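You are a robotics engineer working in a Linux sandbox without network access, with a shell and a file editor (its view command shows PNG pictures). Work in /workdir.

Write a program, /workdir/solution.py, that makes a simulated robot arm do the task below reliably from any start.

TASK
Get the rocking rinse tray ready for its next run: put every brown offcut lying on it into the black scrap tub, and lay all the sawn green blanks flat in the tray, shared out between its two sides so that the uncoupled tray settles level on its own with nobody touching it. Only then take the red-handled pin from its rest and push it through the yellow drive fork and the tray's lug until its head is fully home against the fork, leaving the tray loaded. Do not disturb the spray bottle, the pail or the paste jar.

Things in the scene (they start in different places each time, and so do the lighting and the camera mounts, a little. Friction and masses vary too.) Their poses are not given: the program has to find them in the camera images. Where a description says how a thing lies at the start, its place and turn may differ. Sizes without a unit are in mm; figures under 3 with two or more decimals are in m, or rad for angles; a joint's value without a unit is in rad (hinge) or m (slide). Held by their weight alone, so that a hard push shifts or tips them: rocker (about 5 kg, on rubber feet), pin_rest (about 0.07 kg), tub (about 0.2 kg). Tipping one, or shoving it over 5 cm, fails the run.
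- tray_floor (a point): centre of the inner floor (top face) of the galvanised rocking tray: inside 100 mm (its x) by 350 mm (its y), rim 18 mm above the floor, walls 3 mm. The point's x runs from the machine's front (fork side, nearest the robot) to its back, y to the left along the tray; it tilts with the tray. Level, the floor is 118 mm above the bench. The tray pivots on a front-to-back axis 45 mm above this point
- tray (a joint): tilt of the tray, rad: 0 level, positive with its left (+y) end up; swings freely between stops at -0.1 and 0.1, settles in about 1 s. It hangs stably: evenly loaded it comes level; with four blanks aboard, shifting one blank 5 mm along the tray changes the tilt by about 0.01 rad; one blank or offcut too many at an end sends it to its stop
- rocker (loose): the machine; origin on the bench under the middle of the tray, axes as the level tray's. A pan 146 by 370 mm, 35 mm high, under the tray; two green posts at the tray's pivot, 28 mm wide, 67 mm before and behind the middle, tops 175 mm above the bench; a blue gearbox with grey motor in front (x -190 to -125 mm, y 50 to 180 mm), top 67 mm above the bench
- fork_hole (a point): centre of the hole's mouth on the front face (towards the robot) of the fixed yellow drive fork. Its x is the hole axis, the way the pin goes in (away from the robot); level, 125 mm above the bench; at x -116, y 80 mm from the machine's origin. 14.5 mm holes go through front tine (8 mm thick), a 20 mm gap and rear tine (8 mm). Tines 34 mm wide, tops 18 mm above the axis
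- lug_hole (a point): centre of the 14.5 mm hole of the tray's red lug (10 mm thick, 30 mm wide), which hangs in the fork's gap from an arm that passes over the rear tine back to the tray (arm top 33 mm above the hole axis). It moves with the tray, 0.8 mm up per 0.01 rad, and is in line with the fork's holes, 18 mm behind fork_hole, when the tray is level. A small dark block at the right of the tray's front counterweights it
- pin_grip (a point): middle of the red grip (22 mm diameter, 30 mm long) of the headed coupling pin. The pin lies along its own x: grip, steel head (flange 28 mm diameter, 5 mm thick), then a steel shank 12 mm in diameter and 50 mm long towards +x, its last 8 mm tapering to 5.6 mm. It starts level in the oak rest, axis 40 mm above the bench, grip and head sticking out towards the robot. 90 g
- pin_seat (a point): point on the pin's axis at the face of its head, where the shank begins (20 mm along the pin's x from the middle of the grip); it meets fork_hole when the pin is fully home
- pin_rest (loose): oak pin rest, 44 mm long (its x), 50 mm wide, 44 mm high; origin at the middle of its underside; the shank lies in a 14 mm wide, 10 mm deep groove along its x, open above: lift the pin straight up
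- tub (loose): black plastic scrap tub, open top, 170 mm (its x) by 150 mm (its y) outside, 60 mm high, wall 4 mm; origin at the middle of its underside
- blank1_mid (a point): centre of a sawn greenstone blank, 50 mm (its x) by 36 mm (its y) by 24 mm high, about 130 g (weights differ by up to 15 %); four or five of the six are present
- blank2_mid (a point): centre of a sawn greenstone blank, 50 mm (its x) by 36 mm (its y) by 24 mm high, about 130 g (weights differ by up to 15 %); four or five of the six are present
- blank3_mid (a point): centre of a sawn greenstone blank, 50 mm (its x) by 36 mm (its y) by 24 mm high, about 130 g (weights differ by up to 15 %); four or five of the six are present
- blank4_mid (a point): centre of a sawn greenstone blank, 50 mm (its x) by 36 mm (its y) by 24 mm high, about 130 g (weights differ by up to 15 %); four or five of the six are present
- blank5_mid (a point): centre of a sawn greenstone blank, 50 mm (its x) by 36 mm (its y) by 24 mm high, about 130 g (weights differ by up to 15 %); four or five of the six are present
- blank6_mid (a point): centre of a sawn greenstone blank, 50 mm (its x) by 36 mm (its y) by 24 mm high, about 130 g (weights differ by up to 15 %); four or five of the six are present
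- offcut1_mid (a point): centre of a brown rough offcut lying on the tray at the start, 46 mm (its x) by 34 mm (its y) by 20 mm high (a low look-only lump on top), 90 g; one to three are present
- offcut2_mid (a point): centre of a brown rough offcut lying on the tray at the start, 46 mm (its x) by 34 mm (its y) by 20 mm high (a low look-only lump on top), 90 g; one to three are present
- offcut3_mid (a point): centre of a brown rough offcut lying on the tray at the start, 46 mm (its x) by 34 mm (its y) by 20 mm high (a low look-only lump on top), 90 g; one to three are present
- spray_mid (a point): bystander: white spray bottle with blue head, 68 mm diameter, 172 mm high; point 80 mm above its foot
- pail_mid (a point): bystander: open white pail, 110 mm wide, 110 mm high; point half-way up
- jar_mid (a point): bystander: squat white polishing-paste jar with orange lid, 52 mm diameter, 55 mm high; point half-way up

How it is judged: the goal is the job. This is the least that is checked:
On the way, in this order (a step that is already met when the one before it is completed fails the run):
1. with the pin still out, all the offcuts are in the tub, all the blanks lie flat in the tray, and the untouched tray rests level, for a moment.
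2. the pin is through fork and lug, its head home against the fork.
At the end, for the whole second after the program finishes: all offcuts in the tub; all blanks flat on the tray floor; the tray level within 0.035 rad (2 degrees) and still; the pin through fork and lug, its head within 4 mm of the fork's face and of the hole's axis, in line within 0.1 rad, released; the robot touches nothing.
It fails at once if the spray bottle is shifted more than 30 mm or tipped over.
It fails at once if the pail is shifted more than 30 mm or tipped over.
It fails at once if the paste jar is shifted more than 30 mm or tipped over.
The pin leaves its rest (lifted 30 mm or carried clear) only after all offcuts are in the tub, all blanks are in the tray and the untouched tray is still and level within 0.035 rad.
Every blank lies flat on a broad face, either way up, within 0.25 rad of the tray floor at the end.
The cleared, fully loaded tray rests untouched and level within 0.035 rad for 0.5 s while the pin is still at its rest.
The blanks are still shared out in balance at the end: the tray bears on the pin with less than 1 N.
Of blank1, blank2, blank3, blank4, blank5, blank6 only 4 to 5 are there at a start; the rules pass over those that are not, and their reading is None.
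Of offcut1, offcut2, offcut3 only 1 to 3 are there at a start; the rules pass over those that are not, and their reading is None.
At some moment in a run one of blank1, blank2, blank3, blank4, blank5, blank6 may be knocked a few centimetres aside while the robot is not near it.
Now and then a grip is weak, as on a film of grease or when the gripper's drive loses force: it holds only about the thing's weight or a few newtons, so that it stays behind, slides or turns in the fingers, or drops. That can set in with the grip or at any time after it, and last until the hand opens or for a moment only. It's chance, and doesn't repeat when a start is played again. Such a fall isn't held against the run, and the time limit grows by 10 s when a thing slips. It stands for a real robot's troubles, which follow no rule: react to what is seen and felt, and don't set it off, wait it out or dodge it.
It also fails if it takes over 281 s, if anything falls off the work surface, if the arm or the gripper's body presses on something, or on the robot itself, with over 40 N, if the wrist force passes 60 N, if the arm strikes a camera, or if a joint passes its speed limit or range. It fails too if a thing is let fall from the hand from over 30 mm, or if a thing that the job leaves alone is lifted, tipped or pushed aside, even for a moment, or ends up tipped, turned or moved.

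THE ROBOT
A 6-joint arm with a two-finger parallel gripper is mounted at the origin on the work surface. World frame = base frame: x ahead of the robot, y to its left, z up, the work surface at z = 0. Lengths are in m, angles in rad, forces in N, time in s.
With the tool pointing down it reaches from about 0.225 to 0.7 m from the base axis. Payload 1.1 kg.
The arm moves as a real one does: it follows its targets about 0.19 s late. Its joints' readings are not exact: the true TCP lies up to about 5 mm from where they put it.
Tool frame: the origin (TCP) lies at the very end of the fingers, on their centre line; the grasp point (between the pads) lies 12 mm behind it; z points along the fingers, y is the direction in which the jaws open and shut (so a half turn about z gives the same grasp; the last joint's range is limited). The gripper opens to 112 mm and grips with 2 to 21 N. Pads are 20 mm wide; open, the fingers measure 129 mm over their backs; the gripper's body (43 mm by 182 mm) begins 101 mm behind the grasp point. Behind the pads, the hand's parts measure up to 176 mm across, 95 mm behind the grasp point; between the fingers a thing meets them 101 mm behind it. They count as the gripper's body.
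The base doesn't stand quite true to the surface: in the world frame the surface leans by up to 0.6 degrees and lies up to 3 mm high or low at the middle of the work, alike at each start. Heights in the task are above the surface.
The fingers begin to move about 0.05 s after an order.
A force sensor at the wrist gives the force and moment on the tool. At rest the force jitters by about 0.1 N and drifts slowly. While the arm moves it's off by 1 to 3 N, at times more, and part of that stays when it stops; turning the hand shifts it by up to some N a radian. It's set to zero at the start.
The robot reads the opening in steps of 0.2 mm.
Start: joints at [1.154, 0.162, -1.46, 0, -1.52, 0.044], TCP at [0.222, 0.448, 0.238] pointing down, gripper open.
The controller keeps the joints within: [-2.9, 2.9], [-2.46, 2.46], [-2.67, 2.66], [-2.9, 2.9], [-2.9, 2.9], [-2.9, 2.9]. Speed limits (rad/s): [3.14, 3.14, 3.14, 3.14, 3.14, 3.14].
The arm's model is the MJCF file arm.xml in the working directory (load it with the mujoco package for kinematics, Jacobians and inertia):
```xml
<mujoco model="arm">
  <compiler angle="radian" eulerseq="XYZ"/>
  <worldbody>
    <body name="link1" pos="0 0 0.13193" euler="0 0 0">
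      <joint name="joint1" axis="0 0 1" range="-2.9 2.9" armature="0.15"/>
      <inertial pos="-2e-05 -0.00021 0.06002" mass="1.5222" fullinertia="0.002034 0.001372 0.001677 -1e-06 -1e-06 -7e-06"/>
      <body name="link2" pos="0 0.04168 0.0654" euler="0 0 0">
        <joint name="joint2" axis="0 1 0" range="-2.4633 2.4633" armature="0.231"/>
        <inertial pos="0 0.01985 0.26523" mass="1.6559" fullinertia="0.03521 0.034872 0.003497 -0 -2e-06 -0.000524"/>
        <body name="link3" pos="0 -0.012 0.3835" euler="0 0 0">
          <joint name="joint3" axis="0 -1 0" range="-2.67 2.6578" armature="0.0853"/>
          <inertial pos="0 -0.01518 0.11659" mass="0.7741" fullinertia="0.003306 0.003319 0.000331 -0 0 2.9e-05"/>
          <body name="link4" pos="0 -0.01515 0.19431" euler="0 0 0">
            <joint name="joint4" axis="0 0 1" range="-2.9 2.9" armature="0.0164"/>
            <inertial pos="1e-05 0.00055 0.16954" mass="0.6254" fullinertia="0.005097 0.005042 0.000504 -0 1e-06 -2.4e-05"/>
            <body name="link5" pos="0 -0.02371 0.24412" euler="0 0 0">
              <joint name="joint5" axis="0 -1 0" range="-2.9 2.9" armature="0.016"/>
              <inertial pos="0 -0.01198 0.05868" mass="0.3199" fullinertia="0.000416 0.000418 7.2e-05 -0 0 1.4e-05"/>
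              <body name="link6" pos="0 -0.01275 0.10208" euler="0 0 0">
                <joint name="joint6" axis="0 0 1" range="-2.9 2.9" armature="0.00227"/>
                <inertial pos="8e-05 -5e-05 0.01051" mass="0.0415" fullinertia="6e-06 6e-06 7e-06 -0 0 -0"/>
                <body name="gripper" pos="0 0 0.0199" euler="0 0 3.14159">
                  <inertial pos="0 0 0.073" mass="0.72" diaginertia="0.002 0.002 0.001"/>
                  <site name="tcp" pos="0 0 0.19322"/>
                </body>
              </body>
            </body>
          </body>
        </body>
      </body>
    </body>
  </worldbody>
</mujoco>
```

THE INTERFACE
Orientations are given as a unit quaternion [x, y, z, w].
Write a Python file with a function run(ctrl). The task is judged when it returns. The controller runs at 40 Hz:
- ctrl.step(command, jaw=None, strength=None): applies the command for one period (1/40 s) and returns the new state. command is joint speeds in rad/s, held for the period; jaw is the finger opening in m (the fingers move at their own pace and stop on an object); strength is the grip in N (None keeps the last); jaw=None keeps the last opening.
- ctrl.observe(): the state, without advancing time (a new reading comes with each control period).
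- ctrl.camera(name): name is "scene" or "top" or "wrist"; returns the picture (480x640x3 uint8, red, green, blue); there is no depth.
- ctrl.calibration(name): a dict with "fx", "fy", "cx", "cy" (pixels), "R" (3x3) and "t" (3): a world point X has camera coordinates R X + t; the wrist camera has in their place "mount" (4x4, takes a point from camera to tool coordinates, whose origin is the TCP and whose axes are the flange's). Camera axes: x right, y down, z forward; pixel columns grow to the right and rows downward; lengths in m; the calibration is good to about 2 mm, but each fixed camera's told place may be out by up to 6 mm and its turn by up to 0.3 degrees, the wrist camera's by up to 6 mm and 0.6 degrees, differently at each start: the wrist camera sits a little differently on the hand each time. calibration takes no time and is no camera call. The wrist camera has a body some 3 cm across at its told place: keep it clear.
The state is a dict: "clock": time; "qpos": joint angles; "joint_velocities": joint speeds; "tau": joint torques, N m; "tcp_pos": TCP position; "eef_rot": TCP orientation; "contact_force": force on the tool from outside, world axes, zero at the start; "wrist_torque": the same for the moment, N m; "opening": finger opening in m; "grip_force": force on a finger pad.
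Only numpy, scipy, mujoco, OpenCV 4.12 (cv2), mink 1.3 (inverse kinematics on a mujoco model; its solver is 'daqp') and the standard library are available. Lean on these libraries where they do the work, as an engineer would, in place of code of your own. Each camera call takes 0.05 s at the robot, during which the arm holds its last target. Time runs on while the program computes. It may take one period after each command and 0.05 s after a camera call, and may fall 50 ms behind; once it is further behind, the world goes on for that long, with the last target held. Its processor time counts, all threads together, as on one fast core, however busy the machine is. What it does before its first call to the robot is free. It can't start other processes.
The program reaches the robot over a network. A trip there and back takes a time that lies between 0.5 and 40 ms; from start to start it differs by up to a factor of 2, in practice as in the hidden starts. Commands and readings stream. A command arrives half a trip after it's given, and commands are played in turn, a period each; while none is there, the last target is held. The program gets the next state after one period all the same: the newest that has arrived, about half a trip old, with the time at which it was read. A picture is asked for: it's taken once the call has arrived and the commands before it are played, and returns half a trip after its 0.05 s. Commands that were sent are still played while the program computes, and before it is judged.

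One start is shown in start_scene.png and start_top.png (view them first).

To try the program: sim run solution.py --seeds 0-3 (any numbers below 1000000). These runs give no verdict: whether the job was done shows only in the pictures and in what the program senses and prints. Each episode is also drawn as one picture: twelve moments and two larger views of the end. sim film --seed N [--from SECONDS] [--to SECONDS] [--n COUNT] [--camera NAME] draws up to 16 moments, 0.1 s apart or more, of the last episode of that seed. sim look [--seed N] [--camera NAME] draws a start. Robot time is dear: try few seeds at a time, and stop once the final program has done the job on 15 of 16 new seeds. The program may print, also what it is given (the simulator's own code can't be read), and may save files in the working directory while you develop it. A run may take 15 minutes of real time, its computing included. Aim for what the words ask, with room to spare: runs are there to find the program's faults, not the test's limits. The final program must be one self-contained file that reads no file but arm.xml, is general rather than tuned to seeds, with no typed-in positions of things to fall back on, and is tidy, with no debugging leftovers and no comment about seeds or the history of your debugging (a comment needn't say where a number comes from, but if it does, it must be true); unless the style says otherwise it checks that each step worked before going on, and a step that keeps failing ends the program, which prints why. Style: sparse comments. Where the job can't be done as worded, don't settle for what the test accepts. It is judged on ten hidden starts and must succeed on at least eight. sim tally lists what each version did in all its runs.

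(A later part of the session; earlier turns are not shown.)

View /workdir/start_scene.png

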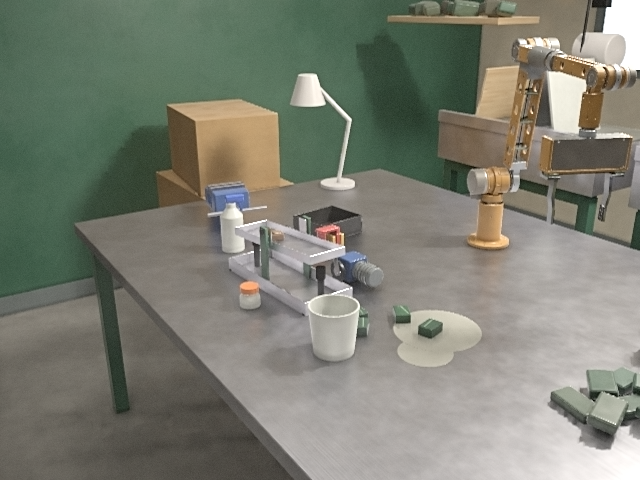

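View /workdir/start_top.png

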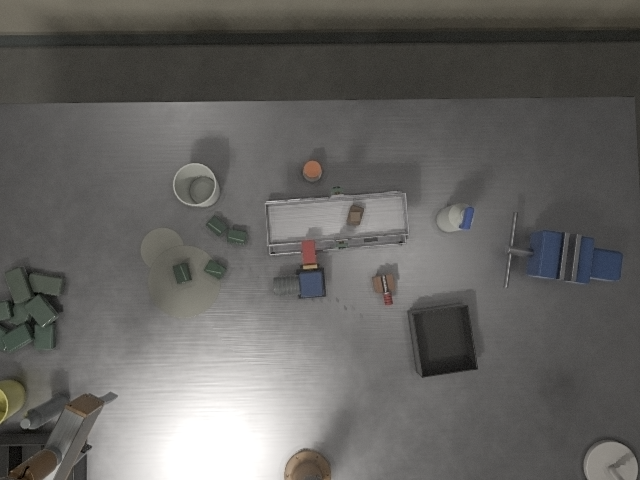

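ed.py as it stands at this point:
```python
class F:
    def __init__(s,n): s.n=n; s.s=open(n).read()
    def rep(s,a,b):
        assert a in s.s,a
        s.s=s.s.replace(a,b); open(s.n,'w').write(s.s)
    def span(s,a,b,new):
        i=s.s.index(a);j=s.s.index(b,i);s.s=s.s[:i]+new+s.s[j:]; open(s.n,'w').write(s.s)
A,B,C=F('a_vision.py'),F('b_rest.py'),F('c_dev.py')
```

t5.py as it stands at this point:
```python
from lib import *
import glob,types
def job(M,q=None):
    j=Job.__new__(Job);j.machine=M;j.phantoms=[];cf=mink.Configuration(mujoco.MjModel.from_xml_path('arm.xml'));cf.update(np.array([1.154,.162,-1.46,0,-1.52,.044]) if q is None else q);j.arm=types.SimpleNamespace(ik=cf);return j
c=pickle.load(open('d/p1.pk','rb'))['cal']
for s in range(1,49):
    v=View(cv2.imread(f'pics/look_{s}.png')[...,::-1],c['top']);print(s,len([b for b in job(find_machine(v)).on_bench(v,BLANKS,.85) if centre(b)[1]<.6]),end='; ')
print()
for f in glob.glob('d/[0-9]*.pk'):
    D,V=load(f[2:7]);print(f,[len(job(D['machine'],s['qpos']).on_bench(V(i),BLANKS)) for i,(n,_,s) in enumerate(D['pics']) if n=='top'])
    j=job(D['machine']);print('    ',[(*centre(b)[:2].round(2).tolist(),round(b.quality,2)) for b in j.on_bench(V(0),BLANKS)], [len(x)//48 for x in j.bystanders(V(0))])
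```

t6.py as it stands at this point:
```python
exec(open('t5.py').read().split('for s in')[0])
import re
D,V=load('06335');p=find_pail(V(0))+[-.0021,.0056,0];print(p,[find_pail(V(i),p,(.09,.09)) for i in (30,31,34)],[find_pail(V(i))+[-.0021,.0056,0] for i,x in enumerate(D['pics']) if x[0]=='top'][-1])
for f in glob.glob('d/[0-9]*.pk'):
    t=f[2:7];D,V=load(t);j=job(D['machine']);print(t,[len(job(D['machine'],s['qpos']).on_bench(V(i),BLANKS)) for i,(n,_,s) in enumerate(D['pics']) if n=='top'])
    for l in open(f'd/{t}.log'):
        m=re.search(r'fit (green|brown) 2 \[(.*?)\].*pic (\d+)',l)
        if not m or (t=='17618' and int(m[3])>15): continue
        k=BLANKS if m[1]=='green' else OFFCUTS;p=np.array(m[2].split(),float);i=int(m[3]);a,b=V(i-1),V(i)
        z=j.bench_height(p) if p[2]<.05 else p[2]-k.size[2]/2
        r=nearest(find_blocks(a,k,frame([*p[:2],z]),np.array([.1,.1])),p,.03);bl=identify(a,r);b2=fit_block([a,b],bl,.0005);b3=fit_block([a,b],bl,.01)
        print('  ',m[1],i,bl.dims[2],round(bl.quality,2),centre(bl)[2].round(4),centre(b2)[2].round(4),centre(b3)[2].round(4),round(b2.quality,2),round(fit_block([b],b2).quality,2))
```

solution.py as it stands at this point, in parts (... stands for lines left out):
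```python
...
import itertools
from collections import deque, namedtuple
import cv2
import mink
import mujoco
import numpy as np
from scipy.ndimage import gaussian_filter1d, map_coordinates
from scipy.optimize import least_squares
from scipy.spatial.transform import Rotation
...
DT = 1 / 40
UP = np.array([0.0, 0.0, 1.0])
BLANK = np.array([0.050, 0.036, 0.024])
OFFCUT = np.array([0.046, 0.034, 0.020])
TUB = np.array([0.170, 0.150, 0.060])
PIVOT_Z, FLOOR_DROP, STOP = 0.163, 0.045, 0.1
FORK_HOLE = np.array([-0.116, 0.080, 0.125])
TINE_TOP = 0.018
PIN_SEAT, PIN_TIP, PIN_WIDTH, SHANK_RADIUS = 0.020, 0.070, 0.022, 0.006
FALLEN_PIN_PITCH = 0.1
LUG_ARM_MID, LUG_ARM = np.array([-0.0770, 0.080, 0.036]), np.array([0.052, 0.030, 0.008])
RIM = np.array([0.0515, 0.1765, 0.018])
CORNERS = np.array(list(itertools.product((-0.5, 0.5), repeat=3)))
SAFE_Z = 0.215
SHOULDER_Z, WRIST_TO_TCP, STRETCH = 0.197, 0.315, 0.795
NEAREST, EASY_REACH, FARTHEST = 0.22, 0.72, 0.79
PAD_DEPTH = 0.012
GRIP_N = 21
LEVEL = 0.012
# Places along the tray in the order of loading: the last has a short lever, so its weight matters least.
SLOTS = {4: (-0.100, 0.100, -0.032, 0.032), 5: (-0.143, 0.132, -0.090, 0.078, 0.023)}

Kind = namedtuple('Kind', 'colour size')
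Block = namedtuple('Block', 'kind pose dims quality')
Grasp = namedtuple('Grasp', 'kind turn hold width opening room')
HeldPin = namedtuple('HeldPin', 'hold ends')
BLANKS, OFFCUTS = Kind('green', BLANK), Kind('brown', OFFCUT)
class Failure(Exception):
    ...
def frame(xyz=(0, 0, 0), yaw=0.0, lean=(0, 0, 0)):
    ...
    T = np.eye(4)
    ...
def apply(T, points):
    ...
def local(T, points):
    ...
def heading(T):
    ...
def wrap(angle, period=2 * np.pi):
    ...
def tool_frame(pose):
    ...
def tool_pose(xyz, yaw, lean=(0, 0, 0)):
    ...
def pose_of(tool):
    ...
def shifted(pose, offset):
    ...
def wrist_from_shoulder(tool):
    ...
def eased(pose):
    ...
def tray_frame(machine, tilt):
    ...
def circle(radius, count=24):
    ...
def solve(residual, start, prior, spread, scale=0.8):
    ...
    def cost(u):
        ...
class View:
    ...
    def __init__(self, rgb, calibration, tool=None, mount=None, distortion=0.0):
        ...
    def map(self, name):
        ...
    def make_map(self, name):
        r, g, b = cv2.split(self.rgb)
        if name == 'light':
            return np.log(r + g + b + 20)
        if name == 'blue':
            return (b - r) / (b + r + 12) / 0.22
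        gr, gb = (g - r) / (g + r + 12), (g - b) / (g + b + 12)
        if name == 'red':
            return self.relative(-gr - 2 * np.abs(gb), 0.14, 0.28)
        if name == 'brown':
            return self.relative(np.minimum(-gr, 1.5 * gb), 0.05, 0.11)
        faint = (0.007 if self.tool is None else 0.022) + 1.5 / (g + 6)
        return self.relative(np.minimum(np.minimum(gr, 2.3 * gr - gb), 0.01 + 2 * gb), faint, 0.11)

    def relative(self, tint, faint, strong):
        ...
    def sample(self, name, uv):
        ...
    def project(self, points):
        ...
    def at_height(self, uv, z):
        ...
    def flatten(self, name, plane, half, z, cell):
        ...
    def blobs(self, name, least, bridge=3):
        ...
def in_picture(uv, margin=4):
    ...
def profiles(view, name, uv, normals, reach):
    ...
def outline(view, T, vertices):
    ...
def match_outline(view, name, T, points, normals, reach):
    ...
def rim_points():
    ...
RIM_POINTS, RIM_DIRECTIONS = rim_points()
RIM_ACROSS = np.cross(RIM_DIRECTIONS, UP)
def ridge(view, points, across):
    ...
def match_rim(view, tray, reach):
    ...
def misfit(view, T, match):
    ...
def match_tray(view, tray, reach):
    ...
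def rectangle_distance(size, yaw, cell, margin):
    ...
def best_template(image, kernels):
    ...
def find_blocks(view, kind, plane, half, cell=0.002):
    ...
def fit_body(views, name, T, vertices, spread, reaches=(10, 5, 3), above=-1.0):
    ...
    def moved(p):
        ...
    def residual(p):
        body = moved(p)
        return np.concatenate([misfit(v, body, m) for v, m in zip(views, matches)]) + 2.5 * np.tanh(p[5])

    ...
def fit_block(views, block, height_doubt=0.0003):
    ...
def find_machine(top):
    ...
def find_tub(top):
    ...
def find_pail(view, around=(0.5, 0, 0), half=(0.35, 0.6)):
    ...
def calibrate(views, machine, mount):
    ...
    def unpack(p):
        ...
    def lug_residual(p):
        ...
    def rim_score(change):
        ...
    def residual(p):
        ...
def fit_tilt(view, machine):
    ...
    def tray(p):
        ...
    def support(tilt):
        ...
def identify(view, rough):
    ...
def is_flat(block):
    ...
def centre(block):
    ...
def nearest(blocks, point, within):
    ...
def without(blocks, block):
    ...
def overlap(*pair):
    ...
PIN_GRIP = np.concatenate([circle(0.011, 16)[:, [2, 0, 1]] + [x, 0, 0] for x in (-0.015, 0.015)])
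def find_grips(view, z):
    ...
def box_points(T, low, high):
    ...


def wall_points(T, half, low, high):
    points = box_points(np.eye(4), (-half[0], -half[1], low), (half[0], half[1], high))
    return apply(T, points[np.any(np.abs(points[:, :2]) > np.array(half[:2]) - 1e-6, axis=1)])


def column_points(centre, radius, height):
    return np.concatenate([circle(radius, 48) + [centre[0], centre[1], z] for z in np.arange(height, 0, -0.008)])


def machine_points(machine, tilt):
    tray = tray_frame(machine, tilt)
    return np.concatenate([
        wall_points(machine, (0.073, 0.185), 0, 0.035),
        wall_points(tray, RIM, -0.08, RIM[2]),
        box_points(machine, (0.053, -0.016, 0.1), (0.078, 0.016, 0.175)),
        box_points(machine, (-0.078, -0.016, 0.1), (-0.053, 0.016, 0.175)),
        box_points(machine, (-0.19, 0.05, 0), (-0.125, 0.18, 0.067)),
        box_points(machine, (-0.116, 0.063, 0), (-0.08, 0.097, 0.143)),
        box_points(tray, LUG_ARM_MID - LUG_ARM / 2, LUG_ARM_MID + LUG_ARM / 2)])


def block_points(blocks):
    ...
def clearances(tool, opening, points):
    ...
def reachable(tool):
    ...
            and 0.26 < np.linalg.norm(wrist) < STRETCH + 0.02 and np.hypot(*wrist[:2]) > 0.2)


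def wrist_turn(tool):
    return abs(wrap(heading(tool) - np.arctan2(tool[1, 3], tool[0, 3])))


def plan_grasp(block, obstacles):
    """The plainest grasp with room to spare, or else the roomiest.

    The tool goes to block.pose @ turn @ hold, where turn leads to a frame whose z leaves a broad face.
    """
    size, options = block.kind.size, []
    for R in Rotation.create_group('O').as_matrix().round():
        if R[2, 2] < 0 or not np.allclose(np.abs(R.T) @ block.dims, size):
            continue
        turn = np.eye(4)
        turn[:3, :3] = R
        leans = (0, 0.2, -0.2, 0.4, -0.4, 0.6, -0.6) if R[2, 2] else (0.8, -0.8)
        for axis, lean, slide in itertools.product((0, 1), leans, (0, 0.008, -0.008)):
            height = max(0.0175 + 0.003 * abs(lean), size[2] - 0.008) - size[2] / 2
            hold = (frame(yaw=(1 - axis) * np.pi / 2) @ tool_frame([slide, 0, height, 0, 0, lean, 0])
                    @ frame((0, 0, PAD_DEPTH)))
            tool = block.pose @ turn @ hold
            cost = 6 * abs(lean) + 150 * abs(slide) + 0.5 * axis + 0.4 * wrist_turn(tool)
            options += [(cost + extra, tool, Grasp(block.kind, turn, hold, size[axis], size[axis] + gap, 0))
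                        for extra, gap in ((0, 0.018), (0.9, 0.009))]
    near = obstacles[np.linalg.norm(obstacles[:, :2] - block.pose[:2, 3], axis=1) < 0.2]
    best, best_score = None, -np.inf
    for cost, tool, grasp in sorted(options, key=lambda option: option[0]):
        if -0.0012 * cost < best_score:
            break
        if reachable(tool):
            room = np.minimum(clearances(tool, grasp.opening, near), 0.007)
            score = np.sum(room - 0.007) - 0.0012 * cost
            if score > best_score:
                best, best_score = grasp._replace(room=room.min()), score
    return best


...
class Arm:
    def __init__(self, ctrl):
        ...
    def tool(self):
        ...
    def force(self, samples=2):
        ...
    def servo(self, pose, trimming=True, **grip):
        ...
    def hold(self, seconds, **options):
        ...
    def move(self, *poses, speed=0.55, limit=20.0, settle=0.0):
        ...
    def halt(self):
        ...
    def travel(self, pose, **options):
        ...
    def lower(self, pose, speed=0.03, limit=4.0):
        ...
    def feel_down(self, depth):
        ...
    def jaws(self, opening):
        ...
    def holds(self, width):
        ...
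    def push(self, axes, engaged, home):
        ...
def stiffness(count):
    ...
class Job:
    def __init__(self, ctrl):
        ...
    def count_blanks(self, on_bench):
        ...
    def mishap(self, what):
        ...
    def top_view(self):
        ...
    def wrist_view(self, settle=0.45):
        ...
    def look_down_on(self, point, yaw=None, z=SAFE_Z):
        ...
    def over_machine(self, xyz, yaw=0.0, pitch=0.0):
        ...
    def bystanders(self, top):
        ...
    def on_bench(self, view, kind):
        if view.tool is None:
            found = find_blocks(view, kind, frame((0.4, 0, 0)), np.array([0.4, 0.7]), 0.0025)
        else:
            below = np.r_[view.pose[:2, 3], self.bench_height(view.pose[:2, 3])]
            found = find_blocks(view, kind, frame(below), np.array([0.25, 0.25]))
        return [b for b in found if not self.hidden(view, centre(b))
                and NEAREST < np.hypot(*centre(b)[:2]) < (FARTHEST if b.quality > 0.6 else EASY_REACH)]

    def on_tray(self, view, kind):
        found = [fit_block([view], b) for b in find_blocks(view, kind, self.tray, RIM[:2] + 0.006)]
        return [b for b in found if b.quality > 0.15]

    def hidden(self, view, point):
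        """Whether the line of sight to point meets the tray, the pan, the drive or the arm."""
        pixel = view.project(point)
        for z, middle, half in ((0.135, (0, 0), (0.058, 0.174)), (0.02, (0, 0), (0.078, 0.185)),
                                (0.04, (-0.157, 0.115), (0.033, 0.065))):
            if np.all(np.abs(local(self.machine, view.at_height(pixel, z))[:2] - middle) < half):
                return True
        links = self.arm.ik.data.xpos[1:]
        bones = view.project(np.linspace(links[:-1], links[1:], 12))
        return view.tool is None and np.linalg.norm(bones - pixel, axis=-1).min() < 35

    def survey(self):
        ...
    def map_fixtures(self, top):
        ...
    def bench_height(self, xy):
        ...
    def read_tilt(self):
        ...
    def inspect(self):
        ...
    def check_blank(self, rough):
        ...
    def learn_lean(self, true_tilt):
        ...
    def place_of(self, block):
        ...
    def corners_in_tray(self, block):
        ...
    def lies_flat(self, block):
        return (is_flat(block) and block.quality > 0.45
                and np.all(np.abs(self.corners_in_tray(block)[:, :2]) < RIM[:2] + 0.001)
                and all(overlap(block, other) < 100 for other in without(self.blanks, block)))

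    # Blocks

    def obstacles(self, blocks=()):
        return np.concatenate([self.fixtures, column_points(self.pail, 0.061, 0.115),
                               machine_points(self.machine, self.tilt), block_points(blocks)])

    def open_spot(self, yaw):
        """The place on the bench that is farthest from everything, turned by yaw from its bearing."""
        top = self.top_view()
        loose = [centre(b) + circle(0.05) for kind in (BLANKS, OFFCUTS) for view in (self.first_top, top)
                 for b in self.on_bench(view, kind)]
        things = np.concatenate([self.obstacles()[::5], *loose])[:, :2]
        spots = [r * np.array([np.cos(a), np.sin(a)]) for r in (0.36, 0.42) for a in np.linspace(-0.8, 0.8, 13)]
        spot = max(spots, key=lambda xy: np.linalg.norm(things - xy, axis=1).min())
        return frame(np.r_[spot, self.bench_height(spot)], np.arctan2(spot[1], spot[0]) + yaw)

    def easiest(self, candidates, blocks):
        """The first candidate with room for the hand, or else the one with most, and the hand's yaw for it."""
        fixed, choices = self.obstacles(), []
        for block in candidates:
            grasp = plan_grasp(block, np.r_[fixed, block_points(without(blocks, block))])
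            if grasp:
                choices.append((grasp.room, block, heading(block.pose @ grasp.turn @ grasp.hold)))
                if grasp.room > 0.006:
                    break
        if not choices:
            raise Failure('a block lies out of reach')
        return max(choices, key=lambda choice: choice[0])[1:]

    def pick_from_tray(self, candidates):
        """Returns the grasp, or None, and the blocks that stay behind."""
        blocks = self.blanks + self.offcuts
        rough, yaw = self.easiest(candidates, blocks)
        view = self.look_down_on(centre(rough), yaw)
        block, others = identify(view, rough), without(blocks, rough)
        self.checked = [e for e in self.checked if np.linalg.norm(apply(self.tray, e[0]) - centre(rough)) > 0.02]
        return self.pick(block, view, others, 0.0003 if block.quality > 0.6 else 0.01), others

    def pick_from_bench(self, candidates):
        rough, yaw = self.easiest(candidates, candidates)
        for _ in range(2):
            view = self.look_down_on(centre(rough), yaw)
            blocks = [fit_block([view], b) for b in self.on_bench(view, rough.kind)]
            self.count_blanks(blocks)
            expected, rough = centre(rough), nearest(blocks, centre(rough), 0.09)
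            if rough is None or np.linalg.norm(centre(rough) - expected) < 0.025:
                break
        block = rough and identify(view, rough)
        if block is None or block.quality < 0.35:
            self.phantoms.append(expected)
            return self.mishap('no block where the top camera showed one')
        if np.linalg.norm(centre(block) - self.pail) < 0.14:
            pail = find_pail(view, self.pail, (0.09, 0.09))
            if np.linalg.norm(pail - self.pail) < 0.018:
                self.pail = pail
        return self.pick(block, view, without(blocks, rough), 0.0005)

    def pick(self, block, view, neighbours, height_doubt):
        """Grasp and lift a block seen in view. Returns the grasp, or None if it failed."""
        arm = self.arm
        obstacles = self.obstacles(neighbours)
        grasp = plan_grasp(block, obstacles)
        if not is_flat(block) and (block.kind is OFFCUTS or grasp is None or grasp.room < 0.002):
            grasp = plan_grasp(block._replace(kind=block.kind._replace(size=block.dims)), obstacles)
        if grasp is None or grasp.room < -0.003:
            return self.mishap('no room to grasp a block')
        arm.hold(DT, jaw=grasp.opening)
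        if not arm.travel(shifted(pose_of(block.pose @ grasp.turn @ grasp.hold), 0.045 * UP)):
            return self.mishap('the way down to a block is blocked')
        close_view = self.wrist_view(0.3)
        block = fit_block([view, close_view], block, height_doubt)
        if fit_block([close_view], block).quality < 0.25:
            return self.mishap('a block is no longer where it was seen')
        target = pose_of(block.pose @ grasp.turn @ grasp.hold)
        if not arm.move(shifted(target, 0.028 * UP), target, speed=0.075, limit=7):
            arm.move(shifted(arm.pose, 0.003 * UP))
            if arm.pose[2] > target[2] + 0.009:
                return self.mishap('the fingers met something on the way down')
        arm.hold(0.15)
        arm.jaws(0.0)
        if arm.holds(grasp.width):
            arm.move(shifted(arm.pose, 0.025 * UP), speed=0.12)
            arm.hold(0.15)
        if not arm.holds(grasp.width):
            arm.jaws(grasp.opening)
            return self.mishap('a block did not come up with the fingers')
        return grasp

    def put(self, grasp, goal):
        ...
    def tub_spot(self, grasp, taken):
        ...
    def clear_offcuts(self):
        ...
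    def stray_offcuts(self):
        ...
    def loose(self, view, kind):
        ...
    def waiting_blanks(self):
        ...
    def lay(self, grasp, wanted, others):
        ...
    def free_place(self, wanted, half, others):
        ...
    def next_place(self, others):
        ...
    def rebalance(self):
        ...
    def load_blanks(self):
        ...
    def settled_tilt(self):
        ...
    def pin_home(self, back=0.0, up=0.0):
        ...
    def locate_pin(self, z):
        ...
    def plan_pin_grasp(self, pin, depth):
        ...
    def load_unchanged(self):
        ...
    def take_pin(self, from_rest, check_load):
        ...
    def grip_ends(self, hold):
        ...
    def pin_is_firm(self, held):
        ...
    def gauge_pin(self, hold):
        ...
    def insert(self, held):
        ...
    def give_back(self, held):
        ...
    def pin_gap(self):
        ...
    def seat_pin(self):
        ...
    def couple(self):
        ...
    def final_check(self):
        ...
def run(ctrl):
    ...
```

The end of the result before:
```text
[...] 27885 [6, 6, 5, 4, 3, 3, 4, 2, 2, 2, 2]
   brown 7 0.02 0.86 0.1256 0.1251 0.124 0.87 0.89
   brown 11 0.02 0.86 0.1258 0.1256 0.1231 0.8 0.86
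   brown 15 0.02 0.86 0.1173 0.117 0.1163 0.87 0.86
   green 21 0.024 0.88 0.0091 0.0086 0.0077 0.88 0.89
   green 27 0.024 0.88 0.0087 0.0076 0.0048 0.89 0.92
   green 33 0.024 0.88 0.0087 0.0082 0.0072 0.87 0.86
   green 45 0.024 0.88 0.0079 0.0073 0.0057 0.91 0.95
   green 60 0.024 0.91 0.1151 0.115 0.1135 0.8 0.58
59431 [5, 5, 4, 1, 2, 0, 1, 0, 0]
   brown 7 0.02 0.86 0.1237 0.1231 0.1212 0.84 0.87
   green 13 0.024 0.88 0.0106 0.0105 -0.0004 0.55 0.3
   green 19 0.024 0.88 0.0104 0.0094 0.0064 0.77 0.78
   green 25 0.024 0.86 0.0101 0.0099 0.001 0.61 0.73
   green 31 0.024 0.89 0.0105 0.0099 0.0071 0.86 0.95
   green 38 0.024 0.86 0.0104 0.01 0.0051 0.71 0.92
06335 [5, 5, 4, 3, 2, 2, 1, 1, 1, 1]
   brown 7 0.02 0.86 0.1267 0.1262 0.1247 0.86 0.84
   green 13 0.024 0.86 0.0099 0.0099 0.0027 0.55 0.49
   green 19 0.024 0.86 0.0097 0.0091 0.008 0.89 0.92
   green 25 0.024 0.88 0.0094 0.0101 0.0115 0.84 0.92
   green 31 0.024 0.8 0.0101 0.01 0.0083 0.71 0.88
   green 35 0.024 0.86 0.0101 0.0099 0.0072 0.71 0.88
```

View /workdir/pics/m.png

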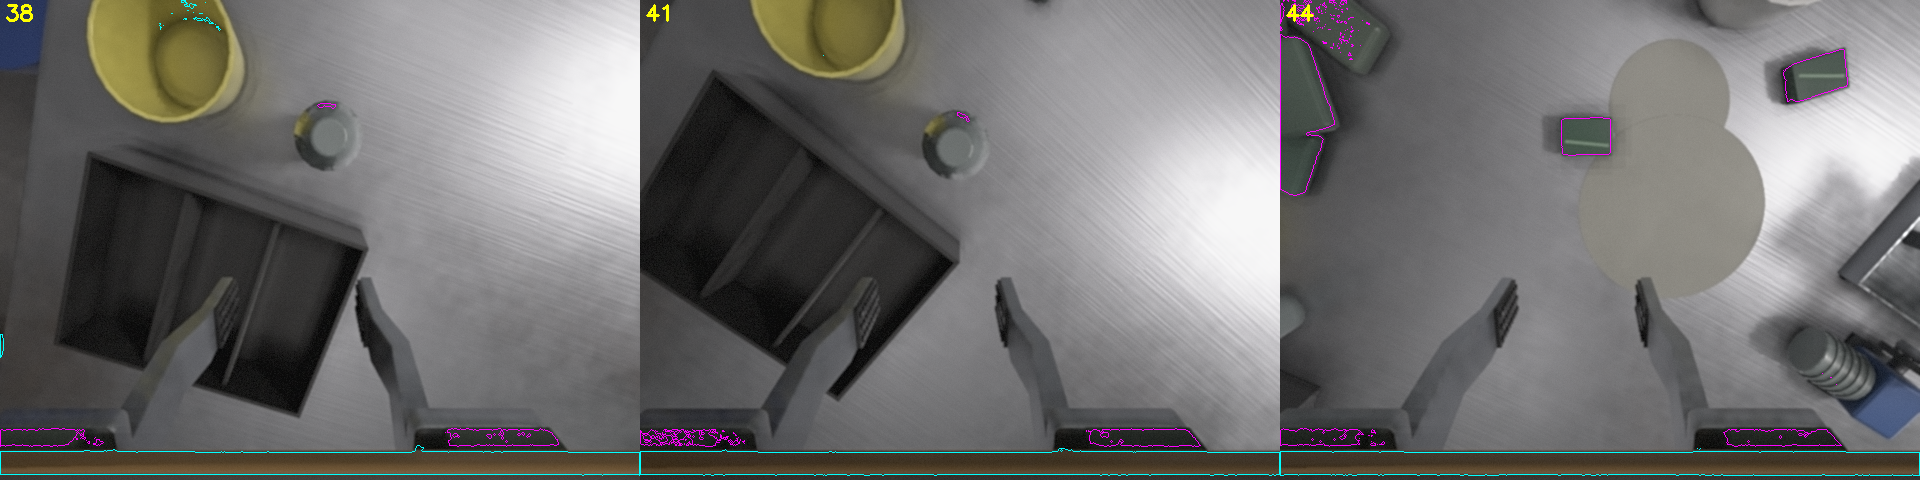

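```bash
cd /workdir; python3 - <<'E'
from ed import *
A.rep("2.5 * np.tanh","3 * np.tanh")
A.rep("NEAREST, EASY_REACH, FARTHEST = 0.22, 0.72, 0.79","NEAREST, FARTHEST = 0.22, 0.79")
A.rep("        if name == 'red':\n","        if name == 'greenness':\n            return cv2.blur(gr, (7, 7))\n        if name == 'red':\n")
B.rep("np.array([0.4, 0.7]), 0.0025)\n","np.array([0.4, 0.7]), 0.0025)\n            found = [b for b in found if kind is OFFCUTS or view.sample('greenness', view.project([centre(b)])) > 0.03]\n")
B.span("        return [b for b in found if not self.hidden(view","    def hidden","        return [b for b in found if NEAREST < np.hypot(*centre(b)[:2]) < FARTHEST and not self.hidden(view, centre(b))]\n\n")
B.span("def column_points","def machine_points",'''def column_points(middle, radius, height):
    rings = np.r_[circle(radius, 64), circle(radius - 0.012, 40)]
    return np.concatenate([rings + [middle[0], middle[1], z] for z in np.arange(height, 0, -0.012)])


''')
B.rep("def plan_grasp(block, obstacles):\n    \"\"\"The plainest grasp with room to spare, or else the roomiest.","def plan_grasp(block, obstacles, keep_off):\n    \"\"\"The plainest grasp with room to spare, or else the roomiest; never one that touches keep_off.")
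B.rep("leans, (0, 0.008, -0.008)):","leans, (0, 0.007, -0.007, 0.014, -0.014)):")
B.rep("    near = obstacles[np.linalg.norm(obstacles[:, :2] - block.pose[:2, 3], axis=1) < 0.2]\n","    near, keep_off = (p[np.linalg.norm(p[:, :2] - centre(block)[:2], axis=1) < 0.22] for p in (obstacles, keep_off))\n")
B.rep("            if score > best_score:\n","            if score > best_score and clearances(tool, grasp.opening, keep_off).min() > 0.002:\n")
B.span("    def obstacles(","    def open_spot",'''    def keep_off(self):
        return np.r_[self.fixtures, column_points(self.pail, 0.057, 0.111)]

    def obstacles(self, blocks=()):
        return np.r_[self.keep_off(), machine_points(self.machine, self.tilt), block_points(blocks)]

''')
B.span("        fixed, choices = self.obstacles(), []","    def pick_from_tray",'''        choices = []
        for block in candidates:
            grasp = plan_grasp(block, self.obstacles(without(blocks, block)), self.keep_off())
            if grasp:
                choices.append((grasp.room, block, heading(block.pose @ grasp.turn @ grasp.hold)))
                if grasp.room > 0.006:
                    break
        return max(choices, key=lambda choice: choice[0], default=(0, candidates[0], None))[1:]

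''')
B.rep("plan_grasp(block, obstacles)\n","plan_grasp(block, obstacles, self.keep_off())\n");B.rep("size=block.dims)), obstacles)","size=block.dims)), obstacles, self.keep_off())")
B.rep("neighbours, height_doubt):\n        \"\"\"Grasp and lift a block seen in view. Returns the grasp, or None if it failed.\"\"\"","neighbours, trust):\n        \"\"\"Grasp and lift a block; trust weighs its height by parallax. Returns the grasp, or None.\"\"\"")
B.rep("""        block = fit_block([view, close_view], block, height_doubt)
        if fit_block([close_view], block).quality < 0.25:""","""        seen = fit_block([view, close_view], block, 0.01)
        if fit_block([close_view], seen).quality < 0.2:""")
B.rep("        target = pose_of(block.pose @ grasp.turn @ grasp.hold)\n","        target = shifted(pose_of(seen.pose @ grasp.turn @ grasp.hold), (1 - trust) * (centre(block) - centre(seen)) * UP)\n")
B.rep("others, 0.0003 if block.quality > 0.6 else 0.01)","others, 0.3 if block.quality > 0.6 and not piled else 1.0)");B.rep("rough), 0.0005)","rough), 0.5)")
B.rep("        return self.pick(block, view, others,","        piled = any(overlap(block, other) > 100 for other in others)\n        return self.pick(block, view, others,")
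t=F('t6.py');t.rep("else p[2]-k.size[2]/2","else min(p[2]-k.size[2]/2,.1175 if t=='63641' else .1145)")
E
sh mk; cat >> t6.py <<'E'
import time
D,V=load('06335');j=job(D['machine']);j.tilt=.068;j.map_fixtures(V(0));j.pail=np.array([.6899,.2496,0]);b=identify(V(30),nearest(j.on_bench(V(30),BLANKS),np.array([.617,.246,0]),.03));t=time.time();g=plan_grasp(b,j.obstacles(),j.keep_off());print(g,time.time()-t)
E
python3 t6.py | grep -vE ' 0.024? 0.[89]'; python3 t5.py | head -1
```

```text
[0.6859 0.2456 0.    ] [array([0.6899, 0.2496, 0.    ]), array([0.7159, 0.2596, 0.    ]), array([0.7219, 0.2636, 0.    ])] [0.7199 0.2596 0.    ]
21669 [5, 5, 4, 3, 2, 1, 1, 1, 1]
17618 [6]
63641 [4, 4, 4, 3, 2, 1, 1, 0, 1, 1, 1]
27885 [6, 6, 5, 4, 3, 3, 3, 2, 2, 2, 2]
59431 [5, 6, 5, 2, 3, 0, 1, 1, 0]
06335 [5, 5, 4, 3, 2, 2, 1, 1, 1, 1]
Grasp(kind=Kind(colour='green', size=array([0.05 , 0.036, 0.024])), turn=array([[-1.,  0.,  0.,  0.],
       [ 0., -1.,  0.,  0.],
       [ 0.,  0.,  1.,  0.],
       [ 0.,  0.,  0.,  1.]]), hold=array([[ 0.    ,  1.    ,  0.    , -0.    ],
       [ 0.9801, -0.    ,  0.1987, -0.0116],
       [ 0.1987,  0.    , -0.9801, -0.0057],
       [ 0.    ,  0.    ,  0.    ,  1.    ]]), width=np.float64(0.05), opening=np.float64(0.068), room=np.float64(0.004104017256132249)) 0.0819089412689209
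Traceback (most recent call last):
  File "/workdir/t5.py", line 7, in <module>
    v=View(cv2.imread(f'pics/look_{s}.png')[...,::-1],c['top']);print(s,len([b for b in job(find_machine(v)).on_bench(v,BLANKS,.85) if centre(b)[1]<.6]),end='; ')
                                                                                        ~~~~~~~~~~~~~~~~~~~~~~~~~~~~~^^^^^^^^^^^^^^
TypeError: Job.on_bench() takes 3 positional arguments but 4 were given
```

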